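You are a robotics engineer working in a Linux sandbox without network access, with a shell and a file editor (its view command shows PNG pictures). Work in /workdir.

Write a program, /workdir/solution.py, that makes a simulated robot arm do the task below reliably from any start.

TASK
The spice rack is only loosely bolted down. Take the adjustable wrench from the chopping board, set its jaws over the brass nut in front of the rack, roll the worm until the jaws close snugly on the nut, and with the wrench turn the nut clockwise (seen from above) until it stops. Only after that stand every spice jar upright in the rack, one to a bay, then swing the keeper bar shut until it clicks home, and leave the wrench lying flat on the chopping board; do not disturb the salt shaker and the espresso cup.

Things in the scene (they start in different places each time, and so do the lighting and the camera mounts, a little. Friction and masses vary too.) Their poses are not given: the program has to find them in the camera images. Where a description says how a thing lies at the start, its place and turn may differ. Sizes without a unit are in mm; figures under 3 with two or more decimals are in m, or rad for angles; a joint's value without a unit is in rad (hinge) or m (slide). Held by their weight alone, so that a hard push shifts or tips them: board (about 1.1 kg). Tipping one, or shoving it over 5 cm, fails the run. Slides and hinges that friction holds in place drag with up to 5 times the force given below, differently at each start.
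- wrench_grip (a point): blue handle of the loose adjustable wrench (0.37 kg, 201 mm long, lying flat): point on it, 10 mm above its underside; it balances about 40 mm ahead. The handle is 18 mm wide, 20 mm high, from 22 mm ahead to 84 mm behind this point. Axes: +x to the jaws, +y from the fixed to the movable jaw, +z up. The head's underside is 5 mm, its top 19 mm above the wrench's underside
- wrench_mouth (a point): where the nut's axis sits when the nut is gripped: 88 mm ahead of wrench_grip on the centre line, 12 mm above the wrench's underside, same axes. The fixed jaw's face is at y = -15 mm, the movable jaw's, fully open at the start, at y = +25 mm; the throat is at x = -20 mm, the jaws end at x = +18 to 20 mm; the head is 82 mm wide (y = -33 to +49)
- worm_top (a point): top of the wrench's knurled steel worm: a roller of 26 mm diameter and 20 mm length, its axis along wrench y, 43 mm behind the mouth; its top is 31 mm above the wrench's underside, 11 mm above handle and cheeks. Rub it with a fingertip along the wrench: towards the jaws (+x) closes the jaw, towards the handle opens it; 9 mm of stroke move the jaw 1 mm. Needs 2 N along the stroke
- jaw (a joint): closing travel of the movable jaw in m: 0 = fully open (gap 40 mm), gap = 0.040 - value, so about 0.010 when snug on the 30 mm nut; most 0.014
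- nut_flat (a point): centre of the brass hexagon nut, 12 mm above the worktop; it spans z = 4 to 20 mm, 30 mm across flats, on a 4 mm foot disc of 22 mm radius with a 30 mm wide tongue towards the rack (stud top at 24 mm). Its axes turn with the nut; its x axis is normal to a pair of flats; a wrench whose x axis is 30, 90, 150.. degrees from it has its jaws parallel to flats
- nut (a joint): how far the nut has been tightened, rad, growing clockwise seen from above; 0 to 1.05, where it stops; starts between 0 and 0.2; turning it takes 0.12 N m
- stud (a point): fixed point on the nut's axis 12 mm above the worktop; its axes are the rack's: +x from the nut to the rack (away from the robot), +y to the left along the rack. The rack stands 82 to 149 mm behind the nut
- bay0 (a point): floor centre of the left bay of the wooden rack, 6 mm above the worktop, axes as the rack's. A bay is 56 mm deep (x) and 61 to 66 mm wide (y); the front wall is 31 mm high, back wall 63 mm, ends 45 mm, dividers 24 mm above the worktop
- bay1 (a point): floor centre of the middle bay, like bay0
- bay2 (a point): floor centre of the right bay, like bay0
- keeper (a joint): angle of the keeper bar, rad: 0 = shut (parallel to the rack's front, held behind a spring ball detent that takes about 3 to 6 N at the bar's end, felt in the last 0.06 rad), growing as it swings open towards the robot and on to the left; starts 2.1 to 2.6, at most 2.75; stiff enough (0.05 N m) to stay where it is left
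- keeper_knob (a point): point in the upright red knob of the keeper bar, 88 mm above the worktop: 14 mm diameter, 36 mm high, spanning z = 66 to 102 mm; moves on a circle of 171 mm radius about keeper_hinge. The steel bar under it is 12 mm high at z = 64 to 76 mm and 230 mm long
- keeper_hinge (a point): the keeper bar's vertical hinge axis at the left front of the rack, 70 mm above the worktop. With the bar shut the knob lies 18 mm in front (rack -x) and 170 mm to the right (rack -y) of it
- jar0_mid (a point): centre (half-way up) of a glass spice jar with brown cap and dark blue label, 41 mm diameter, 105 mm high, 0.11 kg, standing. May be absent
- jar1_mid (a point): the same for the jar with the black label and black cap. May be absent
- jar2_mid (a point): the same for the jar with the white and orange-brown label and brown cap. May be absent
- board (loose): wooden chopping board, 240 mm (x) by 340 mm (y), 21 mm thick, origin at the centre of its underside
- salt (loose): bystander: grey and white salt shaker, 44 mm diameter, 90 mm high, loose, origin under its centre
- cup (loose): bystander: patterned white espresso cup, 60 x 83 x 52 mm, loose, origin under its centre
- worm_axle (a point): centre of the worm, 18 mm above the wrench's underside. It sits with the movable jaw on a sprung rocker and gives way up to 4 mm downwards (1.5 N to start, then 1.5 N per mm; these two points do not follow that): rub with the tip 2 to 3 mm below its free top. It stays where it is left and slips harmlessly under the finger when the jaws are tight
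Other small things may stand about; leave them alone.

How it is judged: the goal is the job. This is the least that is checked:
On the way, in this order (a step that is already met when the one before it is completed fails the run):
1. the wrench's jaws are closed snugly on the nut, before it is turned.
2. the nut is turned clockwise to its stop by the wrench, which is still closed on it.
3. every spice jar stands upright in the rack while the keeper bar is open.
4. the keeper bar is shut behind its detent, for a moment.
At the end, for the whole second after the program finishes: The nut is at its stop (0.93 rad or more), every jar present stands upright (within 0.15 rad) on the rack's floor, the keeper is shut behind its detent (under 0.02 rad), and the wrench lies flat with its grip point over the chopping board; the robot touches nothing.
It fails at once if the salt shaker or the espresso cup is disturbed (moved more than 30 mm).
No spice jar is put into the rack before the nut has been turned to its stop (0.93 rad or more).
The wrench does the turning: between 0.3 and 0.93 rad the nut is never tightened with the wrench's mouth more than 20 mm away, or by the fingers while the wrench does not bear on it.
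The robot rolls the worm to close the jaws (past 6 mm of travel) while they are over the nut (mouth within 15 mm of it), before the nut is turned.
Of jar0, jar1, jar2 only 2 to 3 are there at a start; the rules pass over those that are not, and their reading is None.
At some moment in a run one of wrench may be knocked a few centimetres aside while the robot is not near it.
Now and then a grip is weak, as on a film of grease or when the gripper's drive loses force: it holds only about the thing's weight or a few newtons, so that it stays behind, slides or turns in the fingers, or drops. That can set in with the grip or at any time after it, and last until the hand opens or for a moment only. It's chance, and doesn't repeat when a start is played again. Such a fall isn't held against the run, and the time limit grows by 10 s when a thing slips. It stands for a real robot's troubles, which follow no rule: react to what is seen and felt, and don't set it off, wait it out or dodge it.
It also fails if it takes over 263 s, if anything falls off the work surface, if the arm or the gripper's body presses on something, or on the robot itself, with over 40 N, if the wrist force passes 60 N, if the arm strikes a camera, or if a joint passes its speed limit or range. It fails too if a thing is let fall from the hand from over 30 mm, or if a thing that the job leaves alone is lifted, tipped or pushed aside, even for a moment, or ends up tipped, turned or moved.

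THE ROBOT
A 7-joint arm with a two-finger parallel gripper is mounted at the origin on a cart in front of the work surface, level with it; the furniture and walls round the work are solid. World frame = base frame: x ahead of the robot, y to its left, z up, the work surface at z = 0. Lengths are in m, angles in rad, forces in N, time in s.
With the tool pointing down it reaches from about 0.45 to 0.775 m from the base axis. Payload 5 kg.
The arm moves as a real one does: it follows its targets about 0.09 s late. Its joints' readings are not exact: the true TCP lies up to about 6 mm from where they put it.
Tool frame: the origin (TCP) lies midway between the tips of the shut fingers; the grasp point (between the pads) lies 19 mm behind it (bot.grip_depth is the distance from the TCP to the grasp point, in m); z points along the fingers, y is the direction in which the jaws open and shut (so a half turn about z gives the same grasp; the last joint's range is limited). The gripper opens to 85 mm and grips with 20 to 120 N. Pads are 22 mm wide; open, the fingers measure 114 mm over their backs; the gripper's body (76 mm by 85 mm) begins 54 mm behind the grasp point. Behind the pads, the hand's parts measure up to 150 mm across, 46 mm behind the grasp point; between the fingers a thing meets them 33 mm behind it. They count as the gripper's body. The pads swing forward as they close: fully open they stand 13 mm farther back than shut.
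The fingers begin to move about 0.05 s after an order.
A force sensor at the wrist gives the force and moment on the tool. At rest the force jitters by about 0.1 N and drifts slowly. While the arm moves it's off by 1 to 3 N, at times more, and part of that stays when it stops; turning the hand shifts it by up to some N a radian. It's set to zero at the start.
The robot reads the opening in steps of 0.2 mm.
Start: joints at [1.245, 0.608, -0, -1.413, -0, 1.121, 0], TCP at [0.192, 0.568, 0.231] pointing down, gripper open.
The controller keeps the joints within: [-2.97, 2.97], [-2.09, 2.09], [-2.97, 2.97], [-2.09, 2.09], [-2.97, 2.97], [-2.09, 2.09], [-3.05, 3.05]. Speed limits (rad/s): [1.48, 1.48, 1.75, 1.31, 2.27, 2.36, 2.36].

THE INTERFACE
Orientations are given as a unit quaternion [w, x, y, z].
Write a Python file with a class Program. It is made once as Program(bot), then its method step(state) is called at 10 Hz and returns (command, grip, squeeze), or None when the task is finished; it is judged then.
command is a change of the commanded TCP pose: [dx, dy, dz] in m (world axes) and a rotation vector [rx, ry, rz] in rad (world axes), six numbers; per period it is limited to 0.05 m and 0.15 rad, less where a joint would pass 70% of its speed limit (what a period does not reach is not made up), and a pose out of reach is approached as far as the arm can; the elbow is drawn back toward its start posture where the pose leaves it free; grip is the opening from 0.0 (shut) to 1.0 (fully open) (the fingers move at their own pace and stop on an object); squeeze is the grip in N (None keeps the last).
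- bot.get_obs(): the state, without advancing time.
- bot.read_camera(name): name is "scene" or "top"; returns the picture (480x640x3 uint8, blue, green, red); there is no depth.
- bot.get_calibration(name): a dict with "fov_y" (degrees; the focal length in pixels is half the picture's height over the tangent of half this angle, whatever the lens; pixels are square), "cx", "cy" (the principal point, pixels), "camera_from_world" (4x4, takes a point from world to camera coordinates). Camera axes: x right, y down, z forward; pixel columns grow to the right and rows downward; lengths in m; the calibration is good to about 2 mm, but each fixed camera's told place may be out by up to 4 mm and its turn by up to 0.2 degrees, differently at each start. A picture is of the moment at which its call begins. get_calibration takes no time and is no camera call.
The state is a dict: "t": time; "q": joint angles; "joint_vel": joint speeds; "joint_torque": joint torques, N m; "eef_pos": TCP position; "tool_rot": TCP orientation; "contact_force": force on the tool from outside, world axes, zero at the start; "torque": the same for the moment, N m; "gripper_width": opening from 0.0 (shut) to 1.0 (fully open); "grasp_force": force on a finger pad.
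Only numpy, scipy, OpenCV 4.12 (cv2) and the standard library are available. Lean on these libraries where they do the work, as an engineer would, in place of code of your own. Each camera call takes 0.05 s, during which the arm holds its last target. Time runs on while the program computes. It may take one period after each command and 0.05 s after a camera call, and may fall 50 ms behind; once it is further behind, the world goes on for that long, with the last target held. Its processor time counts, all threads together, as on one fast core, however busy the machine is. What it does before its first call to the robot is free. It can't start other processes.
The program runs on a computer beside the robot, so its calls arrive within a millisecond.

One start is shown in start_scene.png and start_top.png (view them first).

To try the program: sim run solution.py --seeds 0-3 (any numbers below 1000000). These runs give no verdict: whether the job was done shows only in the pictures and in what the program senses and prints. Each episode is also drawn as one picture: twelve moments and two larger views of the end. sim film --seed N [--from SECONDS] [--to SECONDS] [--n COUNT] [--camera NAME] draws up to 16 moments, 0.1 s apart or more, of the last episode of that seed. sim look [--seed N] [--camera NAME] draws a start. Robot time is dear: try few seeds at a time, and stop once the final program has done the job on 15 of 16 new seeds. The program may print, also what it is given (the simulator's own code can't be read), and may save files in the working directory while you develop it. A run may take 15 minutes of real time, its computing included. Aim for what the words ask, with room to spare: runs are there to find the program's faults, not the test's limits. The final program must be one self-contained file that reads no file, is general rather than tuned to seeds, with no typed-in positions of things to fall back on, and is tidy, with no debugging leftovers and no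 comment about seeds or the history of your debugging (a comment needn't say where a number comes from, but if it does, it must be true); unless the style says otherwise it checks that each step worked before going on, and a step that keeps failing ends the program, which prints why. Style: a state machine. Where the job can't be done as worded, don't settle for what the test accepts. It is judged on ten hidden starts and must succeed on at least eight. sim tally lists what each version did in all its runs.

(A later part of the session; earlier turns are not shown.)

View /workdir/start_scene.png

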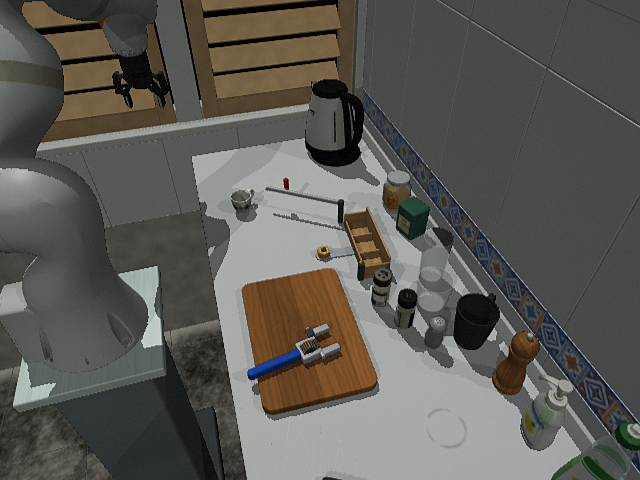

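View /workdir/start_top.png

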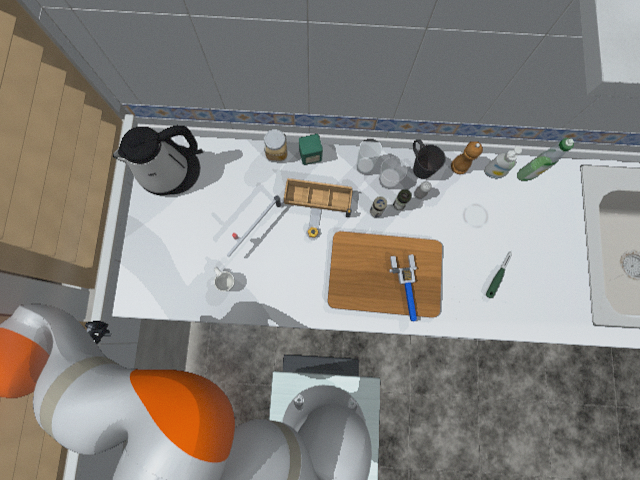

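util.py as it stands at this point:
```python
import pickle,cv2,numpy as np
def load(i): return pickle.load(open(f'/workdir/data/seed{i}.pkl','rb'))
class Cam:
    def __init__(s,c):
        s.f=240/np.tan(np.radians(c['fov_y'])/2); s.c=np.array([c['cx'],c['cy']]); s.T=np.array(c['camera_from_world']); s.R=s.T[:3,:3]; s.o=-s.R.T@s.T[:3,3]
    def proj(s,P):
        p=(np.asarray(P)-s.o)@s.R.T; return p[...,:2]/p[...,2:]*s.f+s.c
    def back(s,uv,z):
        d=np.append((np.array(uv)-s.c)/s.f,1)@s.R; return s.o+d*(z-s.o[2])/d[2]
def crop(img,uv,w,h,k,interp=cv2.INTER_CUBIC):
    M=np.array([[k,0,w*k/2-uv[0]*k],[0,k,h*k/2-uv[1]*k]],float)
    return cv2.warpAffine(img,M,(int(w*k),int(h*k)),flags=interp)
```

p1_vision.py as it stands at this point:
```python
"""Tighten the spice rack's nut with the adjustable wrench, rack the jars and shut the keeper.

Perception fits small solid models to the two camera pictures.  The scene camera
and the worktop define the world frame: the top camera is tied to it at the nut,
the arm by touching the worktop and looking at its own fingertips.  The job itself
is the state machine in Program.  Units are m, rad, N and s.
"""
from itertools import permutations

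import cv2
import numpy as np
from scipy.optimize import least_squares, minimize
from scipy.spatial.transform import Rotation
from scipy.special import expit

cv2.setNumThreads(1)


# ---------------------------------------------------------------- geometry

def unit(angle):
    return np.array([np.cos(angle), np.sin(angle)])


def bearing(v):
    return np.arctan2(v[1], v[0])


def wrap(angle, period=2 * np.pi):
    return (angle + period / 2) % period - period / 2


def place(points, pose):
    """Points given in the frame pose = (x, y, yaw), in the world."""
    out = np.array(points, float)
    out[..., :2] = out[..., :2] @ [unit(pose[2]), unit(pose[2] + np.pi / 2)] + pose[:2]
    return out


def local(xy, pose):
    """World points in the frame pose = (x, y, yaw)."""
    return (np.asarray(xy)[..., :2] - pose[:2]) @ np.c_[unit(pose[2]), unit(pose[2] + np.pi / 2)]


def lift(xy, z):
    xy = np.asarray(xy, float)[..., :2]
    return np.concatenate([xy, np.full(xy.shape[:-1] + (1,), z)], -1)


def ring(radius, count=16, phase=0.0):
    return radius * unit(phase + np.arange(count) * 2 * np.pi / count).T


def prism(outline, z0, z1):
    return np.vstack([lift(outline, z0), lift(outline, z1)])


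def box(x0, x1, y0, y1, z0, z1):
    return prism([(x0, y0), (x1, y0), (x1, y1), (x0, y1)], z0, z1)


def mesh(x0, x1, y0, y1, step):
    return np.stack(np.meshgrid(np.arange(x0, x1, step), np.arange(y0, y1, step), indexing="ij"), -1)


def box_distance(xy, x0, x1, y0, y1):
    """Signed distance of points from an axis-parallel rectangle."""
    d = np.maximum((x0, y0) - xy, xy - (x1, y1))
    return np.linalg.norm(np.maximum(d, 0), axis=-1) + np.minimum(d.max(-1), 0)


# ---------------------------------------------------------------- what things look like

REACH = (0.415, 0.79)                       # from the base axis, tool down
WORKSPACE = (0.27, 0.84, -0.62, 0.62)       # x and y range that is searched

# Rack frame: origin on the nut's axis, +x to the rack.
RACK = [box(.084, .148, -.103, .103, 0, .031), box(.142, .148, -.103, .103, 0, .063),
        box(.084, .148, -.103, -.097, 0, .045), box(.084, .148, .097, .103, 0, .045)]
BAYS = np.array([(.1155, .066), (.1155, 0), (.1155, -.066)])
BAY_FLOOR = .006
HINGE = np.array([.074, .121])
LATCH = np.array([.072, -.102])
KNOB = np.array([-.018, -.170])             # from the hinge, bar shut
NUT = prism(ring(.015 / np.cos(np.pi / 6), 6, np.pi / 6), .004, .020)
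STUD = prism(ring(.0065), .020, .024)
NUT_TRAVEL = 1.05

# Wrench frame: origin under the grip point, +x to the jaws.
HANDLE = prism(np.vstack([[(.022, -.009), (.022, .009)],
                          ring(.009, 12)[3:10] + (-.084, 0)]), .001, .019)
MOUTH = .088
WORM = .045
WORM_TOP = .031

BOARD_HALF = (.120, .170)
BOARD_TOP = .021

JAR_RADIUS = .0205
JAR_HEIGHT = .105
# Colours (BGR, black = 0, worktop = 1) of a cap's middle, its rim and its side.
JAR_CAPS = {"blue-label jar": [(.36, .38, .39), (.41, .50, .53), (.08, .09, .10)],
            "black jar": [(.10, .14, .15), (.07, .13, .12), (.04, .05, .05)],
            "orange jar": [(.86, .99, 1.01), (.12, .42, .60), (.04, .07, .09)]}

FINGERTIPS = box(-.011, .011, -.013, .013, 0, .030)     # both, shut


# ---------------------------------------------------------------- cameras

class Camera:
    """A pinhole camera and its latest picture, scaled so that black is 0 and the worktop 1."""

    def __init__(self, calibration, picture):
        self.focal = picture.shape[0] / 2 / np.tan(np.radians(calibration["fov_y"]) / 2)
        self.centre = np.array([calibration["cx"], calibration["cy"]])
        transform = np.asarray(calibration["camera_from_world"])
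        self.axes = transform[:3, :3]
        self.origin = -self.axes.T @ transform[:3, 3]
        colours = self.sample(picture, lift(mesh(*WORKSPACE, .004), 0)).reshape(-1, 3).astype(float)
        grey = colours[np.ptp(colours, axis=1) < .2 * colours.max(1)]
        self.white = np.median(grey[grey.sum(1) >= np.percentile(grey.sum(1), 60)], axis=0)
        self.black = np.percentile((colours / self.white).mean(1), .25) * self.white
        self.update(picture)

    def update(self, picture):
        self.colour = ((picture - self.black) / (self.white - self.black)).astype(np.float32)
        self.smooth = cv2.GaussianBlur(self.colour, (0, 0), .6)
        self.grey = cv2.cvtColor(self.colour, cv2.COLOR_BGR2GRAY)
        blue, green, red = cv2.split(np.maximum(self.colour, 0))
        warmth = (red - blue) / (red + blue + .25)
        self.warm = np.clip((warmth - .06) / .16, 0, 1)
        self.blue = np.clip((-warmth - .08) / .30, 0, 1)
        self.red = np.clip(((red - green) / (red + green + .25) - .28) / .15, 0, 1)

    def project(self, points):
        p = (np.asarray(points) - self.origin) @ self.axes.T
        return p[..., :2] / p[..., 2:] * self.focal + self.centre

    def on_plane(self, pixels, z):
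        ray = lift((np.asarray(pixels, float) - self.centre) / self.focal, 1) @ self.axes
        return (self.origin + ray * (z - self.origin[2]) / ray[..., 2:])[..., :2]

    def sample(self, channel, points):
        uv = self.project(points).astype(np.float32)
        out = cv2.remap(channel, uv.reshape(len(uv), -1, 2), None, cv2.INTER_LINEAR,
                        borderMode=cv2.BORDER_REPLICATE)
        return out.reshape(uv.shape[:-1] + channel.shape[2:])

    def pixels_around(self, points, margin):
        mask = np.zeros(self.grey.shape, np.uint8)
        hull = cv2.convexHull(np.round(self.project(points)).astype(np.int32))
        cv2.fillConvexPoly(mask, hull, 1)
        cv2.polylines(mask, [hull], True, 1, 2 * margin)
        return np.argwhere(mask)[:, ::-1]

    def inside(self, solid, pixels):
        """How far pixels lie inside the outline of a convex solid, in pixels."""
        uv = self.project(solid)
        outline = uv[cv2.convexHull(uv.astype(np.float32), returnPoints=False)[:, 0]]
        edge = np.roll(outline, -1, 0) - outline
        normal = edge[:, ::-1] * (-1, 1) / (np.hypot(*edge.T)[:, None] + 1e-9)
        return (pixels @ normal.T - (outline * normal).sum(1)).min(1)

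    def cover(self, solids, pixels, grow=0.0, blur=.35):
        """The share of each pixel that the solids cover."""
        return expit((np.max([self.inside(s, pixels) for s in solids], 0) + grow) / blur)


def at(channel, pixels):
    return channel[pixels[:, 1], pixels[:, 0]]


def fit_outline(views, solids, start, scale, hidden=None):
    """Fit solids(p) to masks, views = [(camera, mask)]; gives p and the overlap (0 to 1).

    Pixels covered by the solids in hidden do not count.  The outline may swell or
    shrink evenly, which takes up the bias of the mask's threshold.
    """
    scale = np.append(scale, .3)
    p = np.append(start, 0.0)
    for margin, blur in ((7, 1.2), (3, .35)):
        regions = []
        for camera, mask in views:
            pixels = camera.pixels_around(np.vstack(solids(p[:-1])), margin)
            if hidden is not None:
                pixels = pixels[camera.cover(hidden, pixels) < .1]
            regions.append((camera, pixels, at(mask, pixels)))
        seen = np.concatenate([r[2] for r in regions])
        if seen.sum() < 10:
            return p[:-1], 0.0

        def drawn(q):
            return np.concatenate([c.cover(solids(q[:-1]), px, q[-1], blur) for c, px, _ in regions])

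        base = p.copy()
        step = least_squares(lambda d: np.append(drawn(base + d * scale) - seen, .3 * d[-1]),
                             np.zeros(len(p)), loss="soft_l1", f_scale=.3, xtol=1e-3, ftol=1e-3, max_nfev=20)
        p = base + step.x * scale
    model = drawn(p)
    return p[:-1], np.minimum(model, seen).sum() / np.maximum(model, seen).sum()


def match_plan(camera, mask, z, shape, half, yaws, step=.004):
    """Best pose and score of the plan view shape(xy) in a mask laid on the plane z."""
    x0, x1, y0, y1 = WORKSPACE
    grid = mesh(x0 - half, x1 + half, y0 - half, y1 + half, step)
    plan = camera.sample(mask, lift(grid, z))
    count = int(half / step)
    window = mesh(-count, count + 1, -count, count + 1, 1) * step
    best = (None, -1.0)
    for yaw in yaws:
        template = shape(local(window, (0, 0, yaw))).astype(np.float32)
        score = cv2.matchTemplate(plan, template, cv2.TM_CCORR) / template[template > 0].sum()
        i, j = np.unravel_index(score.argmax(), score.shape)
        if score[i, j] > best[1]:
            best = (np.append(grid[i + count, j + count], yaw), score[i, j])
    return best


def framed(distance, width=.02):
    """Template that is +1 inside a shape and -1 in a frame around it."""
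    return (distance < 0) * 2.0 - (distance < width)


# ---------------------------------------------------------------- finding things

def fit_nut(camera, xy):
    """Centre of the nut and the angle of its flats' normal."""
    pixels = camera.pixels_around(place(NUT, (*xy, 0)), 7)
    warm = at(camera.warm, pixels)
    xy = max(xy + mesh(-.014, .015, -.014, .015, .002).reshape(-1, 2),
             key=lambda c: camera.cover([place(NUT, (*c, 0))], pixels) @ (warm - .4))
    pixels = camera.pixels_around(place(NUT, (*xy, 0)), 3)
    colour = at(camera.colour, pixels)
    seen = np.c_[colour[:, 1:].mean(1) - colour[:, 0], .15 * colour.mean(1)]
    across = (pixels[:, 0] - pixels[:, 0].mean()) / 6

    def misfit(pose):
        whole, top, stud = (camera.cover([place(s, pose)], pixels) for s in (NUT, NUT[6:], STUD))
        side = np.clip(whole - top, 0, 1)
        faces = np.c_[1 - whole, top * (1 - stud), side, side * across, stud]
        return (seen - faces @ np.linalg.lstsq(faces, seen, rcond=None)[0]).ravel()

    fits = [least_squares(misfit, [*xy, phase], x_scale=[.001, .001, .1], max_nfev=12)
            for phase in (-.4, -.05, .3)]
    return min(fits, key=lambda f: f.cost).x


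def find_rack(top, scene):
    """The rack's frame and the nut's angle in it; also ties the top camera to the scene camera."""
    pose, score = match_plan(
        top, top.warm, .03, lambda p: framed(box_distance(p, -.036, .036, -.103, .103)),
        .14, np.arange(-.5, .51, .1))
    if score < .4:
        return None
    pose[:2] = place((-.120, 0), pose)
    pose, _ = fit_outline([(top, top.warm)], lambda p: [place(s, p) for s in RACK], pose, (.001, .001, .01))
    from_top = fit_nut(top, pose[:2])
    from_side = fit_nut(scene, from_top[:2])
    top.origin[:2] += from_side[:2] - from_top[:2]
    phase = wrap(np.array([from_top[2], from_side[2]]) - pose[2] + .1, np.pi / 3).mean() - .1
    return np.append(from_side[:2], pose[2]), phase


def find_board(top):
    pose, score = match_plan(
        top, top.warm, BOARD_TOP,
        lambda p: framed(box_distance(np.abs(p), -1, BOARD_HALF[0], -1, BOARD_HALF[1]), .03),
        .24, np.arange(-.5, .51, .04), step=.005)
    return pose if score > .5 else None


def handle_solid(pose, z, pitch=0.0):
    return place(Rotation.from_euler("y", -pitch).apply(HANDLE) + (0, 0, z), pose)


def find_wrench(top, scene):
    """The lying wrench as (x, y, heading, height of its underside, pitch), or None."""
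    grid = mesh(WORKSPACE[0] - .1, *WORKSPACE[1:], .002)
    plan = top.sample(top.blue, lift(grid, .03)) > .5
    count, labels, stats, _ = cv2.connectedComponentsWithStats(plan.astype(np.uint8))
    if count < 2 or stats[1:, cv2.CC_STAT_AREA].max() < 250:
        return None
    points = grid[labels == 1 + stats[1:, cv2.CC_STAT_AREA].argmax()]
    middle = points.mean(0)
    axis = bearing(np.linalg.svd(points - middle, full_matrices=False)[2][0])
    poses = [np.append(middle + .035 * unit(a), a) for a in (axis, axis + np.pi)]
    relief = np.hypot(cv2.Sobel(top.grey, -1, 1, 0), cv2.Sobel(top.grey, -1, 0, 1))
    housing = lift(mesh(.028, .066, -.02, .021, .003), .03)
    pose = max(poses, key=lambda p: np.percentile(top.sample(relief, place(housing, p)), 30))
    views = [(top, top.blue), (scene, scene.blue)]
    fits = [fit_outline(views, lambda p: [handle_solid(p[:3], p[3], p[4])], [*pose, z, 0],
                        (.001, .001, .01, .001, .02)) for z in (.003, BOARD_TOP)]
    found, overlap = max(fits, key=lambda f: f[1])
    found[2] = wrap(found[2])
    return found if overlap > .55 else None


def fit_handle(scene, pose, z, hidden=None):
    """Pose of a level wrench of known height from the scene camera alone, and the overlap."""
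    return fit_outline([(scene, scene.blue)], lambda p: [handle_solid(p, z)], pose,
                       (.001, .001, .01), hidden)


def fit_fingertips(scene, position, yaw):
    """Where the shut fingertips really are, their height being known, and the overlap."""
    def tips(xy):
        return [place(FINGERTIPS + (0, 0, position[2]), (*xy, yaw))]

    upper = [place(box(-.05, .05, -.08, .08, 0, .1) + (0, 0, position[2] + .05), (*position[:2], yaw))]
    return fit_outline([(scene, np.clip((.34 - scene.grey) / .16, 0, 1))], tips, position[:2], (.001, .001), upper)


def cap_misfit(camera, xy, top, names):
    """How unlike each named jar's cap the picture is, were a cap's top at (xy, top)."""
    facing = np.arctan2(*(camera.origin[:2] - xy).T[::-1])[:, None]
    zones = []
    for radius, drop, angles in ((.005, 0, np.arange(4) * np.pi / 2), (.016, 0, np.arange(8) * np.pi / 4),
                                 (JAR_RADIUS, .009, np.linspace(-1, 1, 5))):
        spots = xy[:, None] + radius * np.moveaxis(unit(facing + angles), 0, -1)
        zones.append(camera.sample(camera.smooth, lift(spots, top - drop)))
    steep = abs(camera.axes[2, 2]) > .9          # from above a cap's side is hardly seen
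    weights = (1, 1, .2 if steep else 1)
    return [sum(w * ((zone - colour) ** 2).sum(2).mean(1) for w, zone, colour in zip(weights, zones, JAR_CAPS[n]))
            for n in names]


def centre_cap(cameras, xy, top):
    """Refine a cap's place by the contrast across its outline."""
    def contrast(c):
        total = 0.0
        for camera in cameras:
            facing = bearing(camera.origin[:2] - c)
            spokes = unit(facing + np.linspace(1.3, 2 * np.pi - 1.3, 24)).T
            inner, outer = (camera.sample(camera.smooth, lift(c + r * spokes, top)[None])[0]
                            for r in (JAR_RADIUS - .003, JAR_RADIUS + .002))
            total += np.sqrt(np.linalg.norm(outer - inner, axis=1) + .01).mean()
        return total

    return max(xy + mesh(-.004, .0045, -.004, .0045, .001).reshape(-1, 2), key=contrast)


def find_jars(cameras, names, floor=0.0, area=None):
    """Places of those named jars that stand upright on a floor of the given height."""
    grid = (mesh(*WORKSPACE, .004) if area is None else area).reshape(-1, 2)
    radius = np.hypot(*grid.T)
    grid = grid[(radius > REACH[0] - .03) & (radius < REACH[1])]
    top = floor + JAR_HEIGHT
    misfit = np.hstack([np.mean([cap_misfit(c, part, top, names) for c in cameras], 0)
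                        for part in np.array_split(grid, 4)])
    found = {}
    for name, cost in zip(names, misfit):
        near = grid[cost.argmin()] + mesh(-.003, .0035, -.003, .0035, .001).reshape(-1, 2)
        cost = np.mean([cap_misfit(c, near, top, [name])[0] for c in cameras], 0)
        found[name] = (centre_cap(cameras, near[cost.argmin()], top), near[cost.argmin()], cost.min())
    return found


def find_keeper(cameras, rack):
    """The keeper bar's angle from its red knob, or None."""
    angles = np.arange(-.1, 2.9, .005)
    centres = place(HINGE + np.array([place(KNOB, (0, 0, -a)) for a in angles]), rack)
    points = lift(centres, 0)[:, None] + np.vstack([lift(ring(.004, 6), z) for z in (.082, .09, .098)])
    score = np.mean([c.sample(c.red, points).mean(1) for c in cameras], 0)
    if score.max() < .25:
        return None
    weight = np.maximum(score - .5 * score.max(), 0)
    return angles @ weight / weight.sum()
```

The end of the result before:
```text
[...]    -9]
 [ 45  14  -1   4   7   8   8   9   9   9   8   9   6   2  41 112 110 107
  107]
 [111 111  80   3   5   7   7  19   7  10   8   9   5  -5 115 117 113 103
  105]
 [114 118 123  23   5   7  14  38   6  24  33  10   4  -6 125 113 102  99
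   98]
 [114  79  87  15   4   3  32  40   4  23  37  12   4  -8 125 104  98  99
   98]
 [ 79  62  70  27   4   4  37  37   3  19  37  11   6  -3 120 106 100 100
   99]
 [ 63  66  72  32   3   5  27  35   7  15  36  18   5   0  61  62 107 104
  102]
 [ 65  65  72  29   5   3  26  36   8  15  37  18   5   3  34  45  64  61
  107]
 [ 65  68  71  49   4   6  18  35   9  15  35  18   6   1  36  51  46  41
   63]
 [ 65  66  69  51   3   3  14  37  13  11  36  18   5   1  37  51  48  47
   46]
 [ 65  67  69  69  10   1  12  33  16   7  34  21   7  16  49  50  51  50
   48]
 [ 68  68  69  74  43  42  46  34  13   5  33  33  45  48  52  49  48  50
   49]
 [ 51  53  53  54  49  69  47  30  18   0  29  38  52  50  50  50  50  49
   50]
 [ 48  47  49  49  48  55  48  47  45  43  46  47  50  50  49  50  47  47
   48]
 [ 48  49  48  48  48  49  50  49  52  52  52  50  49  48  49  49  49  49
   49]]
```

```bash
cd /workdir; cat > t9.py <<'E'
from util import load,crop
from p1_vision import *
np.set_printoptions(suppress=True,linewidth=200)
HEAD=[box(.022,.068,-.022,.022,0,.020),box(.034,.056,-.011,.011,0,.031)]
D=[]
for s in range(20):
    d=load(s); T=Camera(d['top'][1],d['top'][0]); S=Camera(d['scene'][1],d['scene'][0]); find_rack(T,S); D.append((T,S,find_wrench(T,S)))
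o=[]
for s in (1,4,6,7,14,15):
    T,S,w=D[s]; c=S.project(lift(place((-.02,0),w),.03)); o.append(np.vstack([crop(load(s)['scene'][0],c,90,90,3),cv2.cvtColor((crop(S.blue,c,90,90,3).clip(0,1)*255).astype(np.uint8),8)]))
cv2.imwrite('a.png',np.hstack(o))
def model(c,z0,z1,tail):
    def ol(r): return np.vstack([[(.022,-r),(.022,r)],ring(r,12)[3:10]+(tail,0)])
    return np.vstack([prism(ol(.009),z0+c,z1-c),prism(ol(.009-c),z0,z1)])
for c,z0,z1 in ((0,.001,.019),(0,0,.02),(.002,0,.02),(.004,0,.02),(.002,.002,.02),(.004,.002,.02)):
    H=model(c,z0,z1,-.084)+(0,0,.021); R=[]
    for T,S,w in D:
        hid=[place(h+(0,0,.021),w) for h in HEAD]
        a,oa=fit_outline([(T,T.blue)],lambda p:[place(H,p)],w[:3],(.001,.001,.01),hid)
        b,ob=fit_outline([(S,S.blue)],lambda p:[place(H,p)],w[:3],(.001,.001,.01),hid)
        R.append([*((b-a)*1e3),*(local(b,a)*1e3),oa,ob])
    R=np.array(R); print(c,z0,z1,R.mean(0).round(3),R.std(0).round(2))
E
OMP_NUM_THREADS=1 python3 t9.py
```

View /workdir/a.png

```text
0 0.001 0.019 [-0.911  0.06   1.141 -0.515 -0.052  0.867  0.909] [0.95 1.55 5.14 1.66 1.05 0.01 0.01]
0 0 0.02 [-0.934  0.063  1.546 -0.45  -0.061  0.867  0.907] [1.03 1.66 5.11 1.83 1.06 0.01 0.01]
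0.002 0 0.02 [-0.91   0.049  0.664 -0.618 -0.047  0.867  0.91 ] [0.91 1.46 4.91 1.52 1.04 0.01 0.01]
0.004 0 0.02 [-0.752 -0.015  0.069 -0.684 -0.034  0.868  0.91 ] [0.84 1.44 4.85 1.34 1.03 0.01 0.01]
0.002 0.002 0.02 [-0.821 -0.848  0.226 -0.667 -0.576  0.868  0.91 ] [0.84 1.41 4.79 1.4  1.16 0.01 0.01]
0.004 0.002 0.02 [-0.608 -0.904 -0.221 -0.693 -0.562  0.868  0.91 ] [0.82 1.47 4.97 1.39 1.14 0.01 0.01]
```

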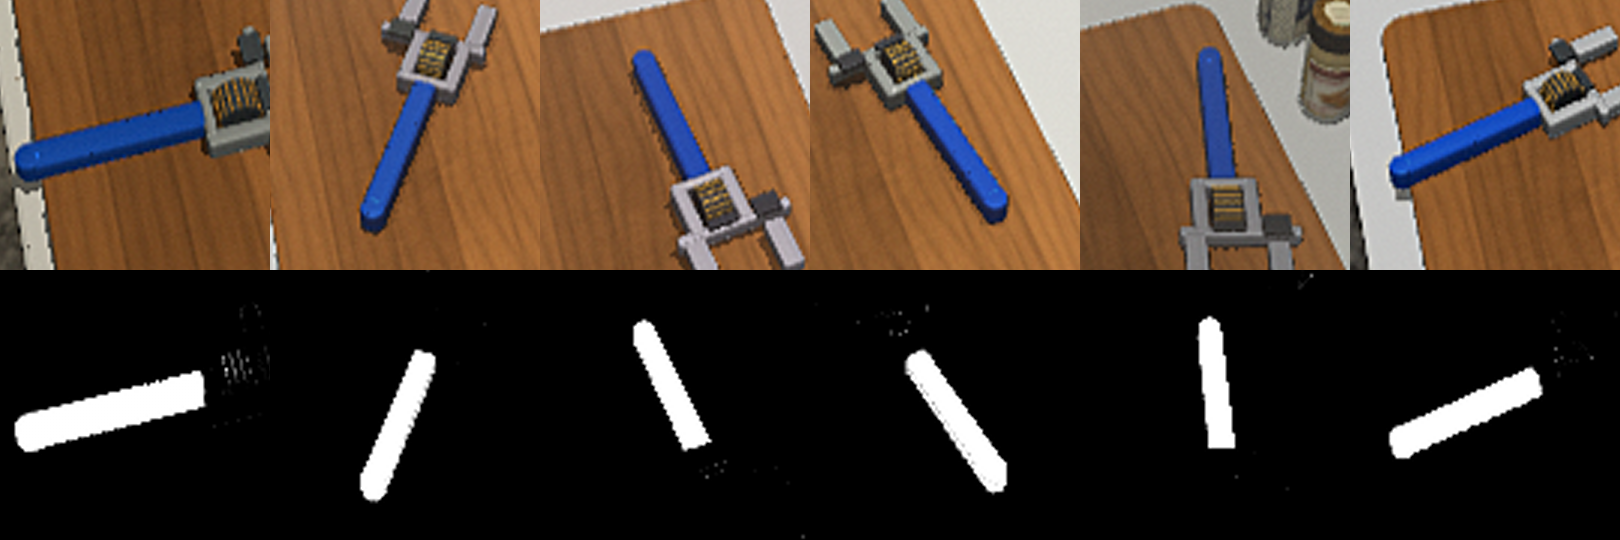

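```bash
cd /workdir; python3 - <<'E'
import re
s=open('p1_vision.py').read()
s=s.replace('''HANDLE = prism(np.vstack([[(.022, -.009), (.022, .009)],
                          ring(.009, 12)[3:10] + (-.084, 0)]), .001, .019)
''','''HANDLE = np.vstack([prism([(.022, -r), (.022, r), *(ring(r, 12)[3:10] - (.084, 0))], z, .020 - z)
                    for r, z in ((.009, .003), (.006, 0))])
HOUSING = [box(.022, .068, -.022, .022, 0, .020), box(.034, .056, -.011, .011, 0, .031)]
HANDLE_WIDTH = .018
BALANCE = .040
''')
s=s.replace('''FINGERTIPS = box(-.011, .011, -.013, .013, 0, .030)     # both, shut
''','''# The hand on the wrench's handle, pointing down, from the TCP.
HAND = [box(-.015, .015, -.028, .028, -.002, .045), box(-.022, .022, -.070, .070, .040, .105),
        prism(ring(.046), .070, .160)]
OPENING = .085
''')
a=s.index('def handle_solid'); b=s.index('def cap_misfit')
s=s[:a]+'''def fit_handle(cameras, pose, z, hand=()):
    """Pose of a level wrench whose underside is at z, and the overlap; hand hides part of it."""
    hidden = [*hand, *(place(s + (0, 0, z), pose) for s in HOUSING)]
    return fit_outline([(c, c.blue) for c in cameras], lambda p: [place(HANDLE + (0, 0, z), p)],
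                       pose, (.001, .001, .01), hidden)


def find_wrench(top, scene):
    """The lying wrench's pose and the height of its underside at the grip point, or None."""
    grid = mesh(WORKSPACE[0] - .1, *WORKSPACE[1:], .002)
    plan = top.sample(top.blue, lift(grid, .03)) > .5
    count, labels, stats, _ = cv2.connectedComponentsWithStats(plan.astype(np.uint8))
    if count < 2 or stats[1:, cv2.CC_STAT_AREA].max() < 250:
        return None
    points = grid[labels == 1 + stats[1:, cv2.CC_STAT_AREA].argmax()]
    middle = points.mean(0)
    axis = bearing(np.linalg.svd(points - middle, full_matrices=False)[2][0])
    relief = np.hypot(cv2.Sobel(top.grey, -1, 1, 0), cv2.Sobel(top.grey, -1, 0, 1))
    head = lift(mesh(.028, .066, -.02, .021, .003), .03)
    pose = max((np.append(middle + .035 * unit(a), wrap(a)) for a in (axis, axis + np.pi)),
               key=lambda p: np.percentile(top.sample(relief, place(head, p)), 30))
    fits = [fit_outline([(top, top.blue), (scene, scene.blue)], lambda p: [place(HANDLE + (0, 0, p[3]), p)],
                        [*pose, z], (.001, .001, .01, .001)) for z in (0, BOARD_TOP)]
    found, overlap = max(fits, key=lambda f: f[1])
    return (found[:3], found[3]) if overlap > .5 else None


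'''+s[b:]
s=s.replace('''        found[name] = (centre_cap(cameras, near[cost.argmin()], top), near[cost.argmin()], cost.min())
''','''        if cost.min() < .135:
            found[name] = centre_cap(cameras, near[cost.argmin()], top)
''')
open('p1_vision.py','w').write(s)
E
cat > p2_arm.py <<'E'


# ---------------------------------------------------------------- the arm

class Setback(Exception):
    """A step did not work; the machine goes on in the state named."""

    def __init__(self, why, state):
        super().__init__(why)
        self.state = state


def pointing_down(yaw, lean=0.0):
    """Tool orientation with its x axis at yaw; a positive lean swings the fingers back along it."""
    return Rotation.from_euler("ZYX", [yaw, lean, np.pi])


class Arm:
    """Motions as generators that yield one command per period."""

    def __init__(self, state):
        self.state = state
        self.error = np.zeros(3)        # true TCP minus the one the joints give
        self.position = self.measured
        rotation = Rotation.from_quat(np.roll(state["tool_rot"], -1))
        self.yaw, self.lean = bearing(rotation.apply([1, 0, 0])), 0.0
        self.opening, self.squeeze = OPENING, 20.0

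    @property
    def measured(self):
        return self.state["eef_pos"] + self.error

    @property
    def force(self):
        return np.array(self.state["contact_force"])

    @property
    def width(self):
        return self.state["gripper_width"] * OPENING

    def correct(self, shift):
        """Take note that the TCP is really at shift from where it was thought to be."""
        self.error = self.error + shift
        self.position = self.position + shift

    def solids(self):
        return [place(s + (0, 0, self.position[2]), (*self.position[:2], self.yaw)) for s in HAND]

    def command(self, position, yaw=None, lean=None):
        yaw = self.yaw if yaw is None else yaw
        lean = self.lean if lean is None else lean
        turn = pointing_down(yaw, lean) * pointing_down(self.yaw, self.lean).inv()
        change = np.append(position - self.position, turn.as_rotvec())
        self.position, self.yaw, self.lean = np.array(position, float), yaw, lean
        return change, self.opening / OPENING, self.squeeze

    def wait(self, periods):
        for _ in range(periods):
            yield self.command(self.position)

    def settled_force(self, periods=3):
        readings = []
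        for _ in range(periods):
            yield from self.wait(1)
            readings.append(self.force)
        return np.mean(readings, 0)

    def fingers(self, opening, squeeze=None):
        """Order an opening and wait until the fingers stand still."""
        self.opening, self.squeeze = opening, squeeze or self.squeeze
        yield from self.wait(2)
        for _ in range(15):
            before = self.width
            yield from self.wait(1)
            if abs(self.width - before) < .0005:
                return

    def follow(self, path, periods, halt=None):
        """Run along path(0..1) -> (position, yaw, lean); False if halt() cut it short."""
        for i in range(1, periods + 1):
            s = i / periods
            yield self.command(*path(s * s * (3 - 2 * s)))
            if halt is not None and halt():
                return False
        return True

    def move(self, position, yaw=None, speed=.25, lean=None, halt=None, swing=False):
        """Go straight to a pose, or, with swing, round the robot's base."""
        start = np.array([*self.position, self.yaw, self.lean])
        end = np.array([*position, self.yaw if yaw is None else yaw, self.lean if lean is None else lean])
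        distance = np.linalg.norm(end[:3] - start[:3])
        if swing:
            for p in (start, end):
                p[:2] = np.hypot(*p[:2]), bearing(p)

        def path(s):
            p = start + s * (end - start)
            return (np.append(p[0] * unit(p[1]), p[2]) if swing else p[:3]), p[3], p[4]

        duration = max(1.5 * distance / speed, 1.5 * np.abs(end[3:] - start[3:]).max() / 1.2, np.sqrt(distance / .3))
        return (yield from self.follow(path, max(1, int(np.ceil(duration * 10))), halt))

    def rise(self, z, speed=.25, halt=None):
        return (yield from self.move(lift(self.position, z), speed=speed, halt=halt))

    def settle(self):
        """Let the arm catch up and make good what the controller dropped; False if out of reach."""
        for _ in range(3):
            yield from self.wait(3)
            goal, yaw, lean = self.position, self.yaw, self.lean
            actual = Rotation.from_quat(np.roll(self.state["tool_rot"], -1))
            twist = (pointing_down(yaw, lean) * actual.inv()).as_rotvec()
            if np.linalg.norm(goal - self.measured) < .0005 and np.linalg.norm(twist) < .003:
                return True
            for share in [np.append(goal - self.measured, twist) / 4] * 4:
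                yield share, self.opening / OPENING, self.squeeze
        return False

    def travel(self, position, yaw, over, lean=0.0):
        """Go to a pose by way of the height over."""
        if self.position[2] < over - .001:
            yield from self.rise(over)
        yield from self.move(lift(position, max(over, position[2])), yaw, .35, lean, swing=True)
        reached = yield from self.settle()
        if reached and position[2] < over:
            yield from self.move(position)
        return reached

    def probe(self, direction, distance, step, threshold):
        """Creep on until something resists, then ease off.  The arm is stiff, so steps are tiny.

        Gives the TCP's position at the contact, or None.
        """
        direction = np.asarray(direction, float)
        rest = self.force
        count = max(1, int(np.ceil(distance / step)))
        for _ in range(count):
            yield self.command(self.position + direction * distance / count)
            if (rest - self.force) @ direction > threshold:
                contact = self.measured
                yield self.command(contact - direction * .0005)
                yield from self.wait(1)
                return contact
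            rest += .15 * (self.force - rest)
        return None


DOWN = (0, 0, -1)
E
cat > p3_job.py <<'E'


# ---------------------------------------------------------------- the job

TRAVEL_HEIGHT = .16         # fingertips clear the jars and the keeper
CARRY_HEIGHT = .034         # the wrench's underside clears the board and the nut
PAD_CLEARANCE = .003        # fingertips above whatever the wrench lies on


class Program:
    def __init__(self, bot):
        self.bot = bot
        self.arm = None
        self.machine = self.run()

    def step(self, state):
        if self.arm is None:
            self.arm = Arm(state)
        self.arm.state = state
        return next(self.machine, None)

    def run(self):
        state = "survey"
        while state:
            print(f"{self.arm.state['t']:6.1f} s  {state}")
            try:
                state = yield from getattr(self, state)()
            except Setback as e:
                print(e); return

    def look(self, *names):
        for name in names:
            getattr(self, name).update(self.bot.read_camera(name))

    def survey(self):
        self.home = self.arm.position, self.arm.yaw
        self.top, self.scene = (Camera(self.bot.get_calibration(n), self.bot.read_camera(n)) for n in ("top", "scene"))
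        told = self.top.origin.copy()
        self.rack, phase = find_rack(self.top, self.scene)
        self.arm.correct((self.top.origin - told) / 2)
        self.board = find_board(self.top)
        self.wrench, z = find_wrench(self.top, self.scene)
        self.heading = self.rack[2] + phase + np.pi / 6
        self.jars = find_jars([self.top, self.scene], list(JAR_CAPS))
        print(self.rack, phase, self.board, self.wrench, z, self.jars, self.arm.error)
        yield from self.arm.wait(1)
        return "touch_worktop"

    def on_nut(self, heading, nut=(0, 0)):
        """The wrench's pose that puts the nut's axis at this offset from the mouth."""
        return np.append(place(-np.add((MOUTH, 0), nut), (*self.rack[:2], heading)), heading)

    def touch_worktop(self):
        arm = self.arm
        arm.opening = 0
        yield from arm.travel(lift(self.on_nut(self.heading), .010), self.heading, TRAVEL_HEIGHT)
        yield from arm.wait(2)
        contact = yield from arm.probe(DOWN, .02, .0003, 3)
        arm.correct((0, 0, -contact[2]))
        print(arm.error)
        return "pick_wrench"

    def pick_wrench(self):
        arm = self.arm
        yield from arm.rise(.08)
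        arm.opening = .055
        pose, _ = fit_handle([self.scene], self.wrench, BOARD_TOP)
        yield from arm.travel(lift(pose, .08), pose[2], .08)
        self.look("scene")
        seen, overlap = fit_handle([self.scene], pose, BOARD_TOP, arm.solids())
        print('hover', seen - pose, overlap)
        yield from arm.rise(BOARD_TOP + .006)
        yield from arm.probe(DOWN, .006 - PAD_CLEARANCE, .001, 4)
        yield from arm.fingers(0, 100)
        print('grip', arm.width, arm.state['grasp_force'], arm.force)
        yield from arm.rise(CARRY_HEIGHT + PAD_CLEARANCE, .05)
        return "gauge"

    def gauge(self):
        arm = self.arm
        spot = self.on_nut(self.heading, (.004, .005))
        rows, seen = [], []
        for turn in (.9, 0):
            yield from arm.move(lift(spot, arm.position[2]), self.heading + turn, .2, swing=True)
            yield from arm.settle()
            self.look("scene")
            hand = np.append(arm.position[:2], arm.yaw)
            pose, overlap = fit_handle([self.scene], hand, arm.position[2] - PAD_CLEARANCE, arm.solids())
            print('gauge', (pose - hand) * 1e3, overlap, arm.force, arm.state['torque'])
            middle = place((-.05, 0), pose) + .05 * unit(arm.yaw)
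            rows.append(np.c_[np.eye(2), unit(arm.yaw)])
            seen.append(middle - hand[:2])
        fit, res = np.linalg.lstsq(np.vstack(rows), np.concatenate(seen), rcond=None)[:2]
        print('fit', fit * 1e3, res ** .5 * 1e3)
        arm.correct(lift(fit, 0))
        self.slide = fit[2]
        return "seat"

    def seat(self):
        arm = self.arm
        pose = self.on_nut(self.heading, (.004, .005))
        along, across = lift(unit(self.heading), 0), lift(unit(self.heading + np.pi / 2), 0)
        yield from arm.move(lift(place((-self.slide, 0), pose), .026 + PAD_CLEARANCE), speed=.05)
        yield from arm.rise(.019 + PAD_CLEARANCE)
        yield from arm.wait(1)
        c = yield from arm.probe(DOWN, .008, .0008, 3)
        c2 = yield from arm.probe(DOWN, .008, .002, 3)
        c3 = yield from arm.probe(DOWN, .007, .0003, 3)
        print('down', c, c2, c3)
        yield from arm.rise(c3[2] + .001)
        p0 = arm.position
        yield from arm.wait(2)
        c = yield from arm.probe(along, .012, .0003, 2)
        print('throat (6.7)', (c - p0) @ along * 1e3)
        yield from arm.move(c - .002 * along)
        yield from arm.wait(2)
        c = yield from arm.probe(across, .010, .0003, 2)
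        print('side (5)', (c - p0) @ across * 1e3)
        yield from arm.move(lift(c - .0002 * across, c3[2] + .0003))
        yield from arm.fingers(.035)
        self.wrench = np.append(place((self.slide, 0), (*arm.position[:2], arm.yaw)), arm.yaw)
        return "roll_worm"

    def roll_worm(self):
        arm = self.arm
        yield from arm.rise(.045)
        arm.opening = 0
        arm.squeeze = 40
        back, front = (place((WORM + d, 0), self.wrench) for d in (-.012, .014))
        yield from arm.move(lift(back, .045))
        yield from arm.rise(WORM_TOP + .002)
        for stroke in range(7):
            rest = yield from arm.settled_force(2)
            yield from arm.rise(WORM_TOP - .0025)
            yield from arm.wait(1)
            log = [arm.force - rest]
            for s in np.linspace(0, 1, 7)[1:]:
                yield arm.command(lift(back + s * (front - back), WORM_TOP - .0025))
                log.append(arm.force - rest)
            log = np.array(log)
            print(stroke, (log[:, :2] @ unit(self.heading)).round(1), log[:, 2].round(1))
            yield from arm.rise(WORM_TOP + .002)
            yield from arm.move(lift(back, WORM_TOP + .002))
            self.look("scene")
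            print('   ', (fit_handle([self.scene], self.wrench, 0, arm.solids())[0] - self.wrench) * 1e3)
        return "turn_nut"

    def turn_nut(self):
        arm = self.arm
        yield from arm.rise(.045)
        arm.opening = .034
        self.look("scene")
        pose, overlap = fit_handle([self.scene], self.wrench, 0, arm.solids())
        heading = pose[2]
        grip = local(pose[:2], (*self.rack[:2], heading))
        print('grip in nut frame', grip)

        def hand(angle):
            return lift(place(grip + (0, .004), (*self.rack[:2], angle)), .004)

        yield from arm.move(lift(pose, .045), heading)
        yield from arm.rise(.004)
        yield from arm.fingers(.026)
        rest = yield from arm.settled_force()
        yield from arm.move(hand(heading), speed=.02)
        stop = self.rack[2] + np.pi / 6 - NUT_TRAVEL
        while heading > stop - .25:
            heading -= .02 if heading > stop + .12 else .004
            yield arm.command(hand(heading), heading)
            f = local(arm.force - rest, (0, 0, heading))
            print('   %.3f' % (heading - stop), f.round(1), round(arm.width * 1e3, 1), end=';')
            if f[1] < -8:
                break
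        print()
        heading += .015
        yield from arm.move(hand(heading), heading)
        yield from arm.wait(2)
        self.look("scene")
        pose, overlap = fit_handle([self.scene], self.on_nut(heading), 0, arm.solids())
        print('end', pose[2] - stop, local(pose[:2], (*self.rack[:2], pose[2])), overlap)
        self.wrench = pose
        return "unseat"

    def unseat(self):
        arm = self.arm
        yield from arm.fingers(.034)
        yield from arm.move(lift(self.wrench, PAD_CLEARANCE), self.wrench[2], .02)
        rest = yield from arm.settled_force()
        yield from arm.fingers(0, 100)
        print('gripped', arm.force - rest, arm.state['torque'])
        for i in range(20):
            yield arm.command(arm.position + (0, 0, .001))
            print('   ', (arm.force - rest).round(1), arm.state['torque'].round(2), end=';')
        yield from arm.rise(CARRY_HEIGHT + PAD_CLEARANCE, .05)
        yield from arm.settle()
        self.look("scene")
        hand = np.append(arm.position[:2], arm.yaw)
        pose, overlap = fit_handle([self.scene], hand, arm.position[2] - PAD_CLEARANCE, arm.solids())
        print('held', (pose - hand) * 1e3, overlap)
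        return None
E
cat > dev_tail.py <<'E'


import pickle, os
np.set_printoptions(suppress=True, linewidth=200, precision=4)
_P = Program
class _Bot:
    def __init__(s, bot, owner): s.b = bot; s.o = owner
    def __getattr__(s, n): return getattr(s.b, n)
    def read_camera(s, n):
        im = s.b.read_camera(n); s.o._pics.append((s.o._log[-1][0]['t'], n, im, s.b.get_calibration(n))); return im
class Program(_P):
    def __init__(s, bot):
        s._log = []; s._pics = []; super().__init__(_Bot(bot, s))
    def step(s, st):
        a = s.arm
        s._log.append((st, None if a is None else (a.position, a.yaw, a.opening, a.error)))
        r = None
        try:
            r = super().step(st)
        finally:
            if r is None or st['t'] > 260:
                key = '%.5f' % s.bot.get_calibration('top')['camera_from_world'][0][3]
                pickle.dump((s._log, s._pics), open(f'/workdir/logs/{key}.pkl', 'wb')); print('log', key)
        return r
E
mkdir -p logs; cat > build.sh <<'E'
cd /workdir; cat p1_vision.py p2_arm.py p3_job.py > solution.py; cat solution.py dev_tail.py > dev.py
E
sh build.sh; sim run dev.py --seeds 4
```

```text
seed 4: ran (51.12 s, 0.57 s of it while the program computed)
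  peaks (forces smoothed over 0.04 s; joint_speed as a share of its limit): {'wrist_N': 31.07, 'joint_speed': 0.55}
  printed:
       0.0 s  survey
    [ 0.564   0.1435 -0.0908] -0.19712522782276073 [ 0.455 -0.215 -0.02 ] [ 0.4493 -0.2045  0.9858] 0.017919499836869475 {'blue-label jar': array([ 0.697, -0.085]), 'black jar': array([ 0.648, -0.289]), 'orange jar': array([ 0.65 , -0.179])} [0.0004 0.0003 0.    ]
       0.7 s  touch_worktop
    [ 0.0004  0.0003 -0.0031]
       7.0 s  pick_wrench
    hover [ 0.0004  0.0001 -0.0022] 0.9053656626923856
    grip 0.015507025761124123 96.87827825546265 [-1.6159  0.9655 17.7064]
      11.2 s  gauge
    gauge [ -4.402    2.3244 -14.2819] 0.8774086784369058 [ 0.4064  0.3431 -3.6562] [-0.1431  0.0319  0.0122]
    gauge [ -3.4212   1.3575 -10.6293] 0.8858094148756216 [ 0.2648  0.4646 -3.7577] [-0.0321  0.1346 -0.0004]
    fit [-5.5265  1.2449  1.7671] [0.4855]
      15.5 s  seat
    down None None [0.4739 0.1167 0.0034]
    throat (6.7) 4.843224246609324
    side (5) 6.4176974886943094
      24.5 s  roll_worm
    0 [-1.3 -1.9 -3.6 -2.6 -3.4 -3.1 -2.5] [3.5 3.5 5.8 5.6 5.4 5.8 5.5]
        [  3.6724   1.9026 -18.848 ]
    1 [-1.  -5.3 -4.6 -3.  -3.1 -2.9 -3.1] [0.1 2.4 4.8 5.3 4.8 4.6 4.5]
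        [  3.5461   2.6821 -28.6217]
    2 [-0.3 -5.2 -3.9 -2.6 -2.3 -2.8 -2.4] [-0.   2.8  5.2  5.2  4.8  5.5  5.7]
        [  3.2175   4.0265 -47.7749]
    3 [-0.1 -5.6 -5.4 -7.5 -7.8 -7.5 -8.2] [0.1 2.6 5.4 7.6 7.9 7.5 7.8]
        [ 4.3863 -0.4006 17.0421]
    4 [  0.4 -11.7 -19.3 -10.7  -8.2  -7.9  -7.3] [ 1.   5.6 11.8 10.1  8.7  8.   8.3]
        [ 4.4621 -0.4654 16.409 ]
    5 [ -0.3  -9.7 -24.8 -12.7  -6.9  -7.6  -7.5] [-0.6  3.2 11.9 10.5  7.4  7.   6.4]
        [ 4.4632 -0.4173 17.0176]
    6 [  0.2  -9.8 -23.6 -13.1  -6.1  -6.7  -6.9] [ 0.   3.6 12.7 10.5  7.   6.9  6.5]
        [ 4.6083 -0.3684 17.477 ]
      37.0 s  turn_nut
    grip in nut frame [-0.0851  0.0012]
       0.850 [ 0.  -3.7] 25.9;   0.830 [-0.5 -3.3] 25.9;   0.810 [-0.5 -3.5] 25.9;   0.790 [-0.6 -3.5] 25.9;   0.770 [-0.5 -3.6] 25.9;   0.750 [-0.1 -3.8] 25.9;   0.730 [-0.2 -3.7] 25.9;   0.710 [-0.4 -3.1] 25.9;   0.690 [-0.1 -3. ] 25.9;   0.670 [-0.2 -3.7] 25.9;   0.650 [-0.6 -3.3] 25.9;   0.630 [ 0.1 -3.7] 25.9;   0.610 [ 0.4 -3.3] 25.9;   0.590 [-0.1 -3.5] 25.9;   0.570 [-0.1 -4. ] 25.9;   0.550 [ 0.5 -3.8] 25.9;   0.530 [ 0.3 -3.1] 25.9;   0.510 [ 0.6 -3.6] 25.9;   0.490 [ 0.1 -3.9] 25.9;   0.470 [ 0.8 -3.4] 25.9;   0.450 [ 0.2 -3.5] 25.9;   0.430 [-0.  -3.4] 25.9;   0.410 [ 1.1 -3.8] 25.9;   0.390 [ 1.  -3.9] 25.9;   0.370 [ 0.8 -3.9] 25.9;   0.350 [ 0.7 -3.7] 25.9;   0.330 [ 0.6 -3.7] 25.9;   0.310 [ 0.4 -3.6] 25.9;   0.290 [ 0.4 -4.1] 25.9;   0.270 [ 0.1 -4. ] 25.9;   0.250 [ 0.5 -3.9] 25.9;   0.230 [ 1.1 -4.3] 25.9;   0.210 [ 1.2 -4. ] 25.9;   0.190 [ 0.4 -4.1] 25.9;   0.170 [ 1.1 -4. ] 25.9;   0.150 [ 1.4 -4. ] 25.9;   0.130 [ 1.4 -4.5] 25.9;   0.110 [ 1.8 -3.8] 25.9;   0.106 [ 1.9 -3.4] 25.9;   0.102 [ 1.5 -4.3] 25.9;   0.098 [ 1.7 -3.9] 25.9;   0.094 [ 1.8 -4.2] 25.9;   0.090 [ 1.6 -4.2] 25.9;   0.086 [ 1.5 -4.2] 25.9;   0.082 [ 1.5 -4. ] 25.9;   0.078 [ 2.1 -4. ] 25.9;   0.074 [ 1.5 -3.9] 25.9;   0.070 [ 2.1 -3.9] 25.9;   0.066 [ 2.  -4.2] 25.9;   0.062 [ 2.3 -3.9] 25.9;   0.058 [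 2.1 -3.8] 25.9;   0.054 [ 2.2 -3.7] 25.9;   0.050 [ 2.1 -4.2] 25.9;   0.046 [ 2.  -4.1] 25.9;   0.042 [ 2.  -3.9] 25.9;   0.038 [ 1.8 -4.3] 25.9;   0.034 [ 2.3 -3.9] 25.9;   0.030 [ 2.2 -4.1] 25.9;   0.026 [ 2.2 -4.1] 25.9;   0.022 [ 1.9 -3.8] 25.9;   0.018 [ 1.9 -3.9] 25.9;   0.014 [ 2.3 -4.7] 25.9;   0.010 [ 2.7 -6.4] 26.1;   0.006 [ 3.1 -6.8] 26.1;   0.002 [ 2.6 -8.2] 26.1;
    end 0.008187551951524097 [-0.0851  0.0027] 0.8791104968202533
      45.8 s  unseat
    gripped [-8.9036 -6.4753 25.7616] [-1.5851  1.9959 -0.9183]
        [-7.2 -8.2  7. ] [-1.87  1.65 -0.77];    [-5.1 -8.7 -4.1] [-1.8   1.18 -0.59];    [-4.2 -8.9 -7.5] [-1.63  1.17 -0.52];    [ -3.7  -8.8 -10.4] [-1.48  1.24 -0.5 ];    [ -3.4  -8.8 -13.1] [-1.29  1.35 -0.47];    [ -2.8  -8.9 -16.1] [-1.17  1.34 -0.44];    [ -2.2 -13.7 -14.2] [-2.37  1.27 -0.87];    [ -0.8 -13.2 -15.4] [-2.03  0.72 -0.53];    [ -1.2 -10.1 -16.4] [-1.53  1.18 -0.53];    [ -2.1 -12.2 -14.9] [-1.98  1.28 -0.83];    [ -1.4 -11.8 -17.8] [-1.77  1.38 -0.75];    [ -0.4 -11.1 -16.5] [-1.77  0.97 -0.55];    [ -1.5 -12.7 -15.6] [-2.05  1.05 -0.78];    [ -1.2 -12.7 -18.2] [-1.88  1.23 -0.73];    [  1.4 -10.3 -14.4] [-1.68  0.68 -0.48];    [ -0.2 -13.1 -14.3] [-2.19  1.01 -0.81];    [ -0.6 -12.4 -17.2] [-2.    1.11 -0.75];    [ -1.  -12.1 -19.1] [-1.79  1.29 -0.74];    [  1.5  -9.6 -14.8] [-1.51  0.71 -0.49];    [ -0.7 -12.3 -15.2] [-2.12  1.   -0.78];held [  -5.0143    5.1689 -104.105 ] 0.8739999758486512
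    log 0.08087
seed 4 drawn, picture: /workdir/pics/film_22_4.png
1 run
```

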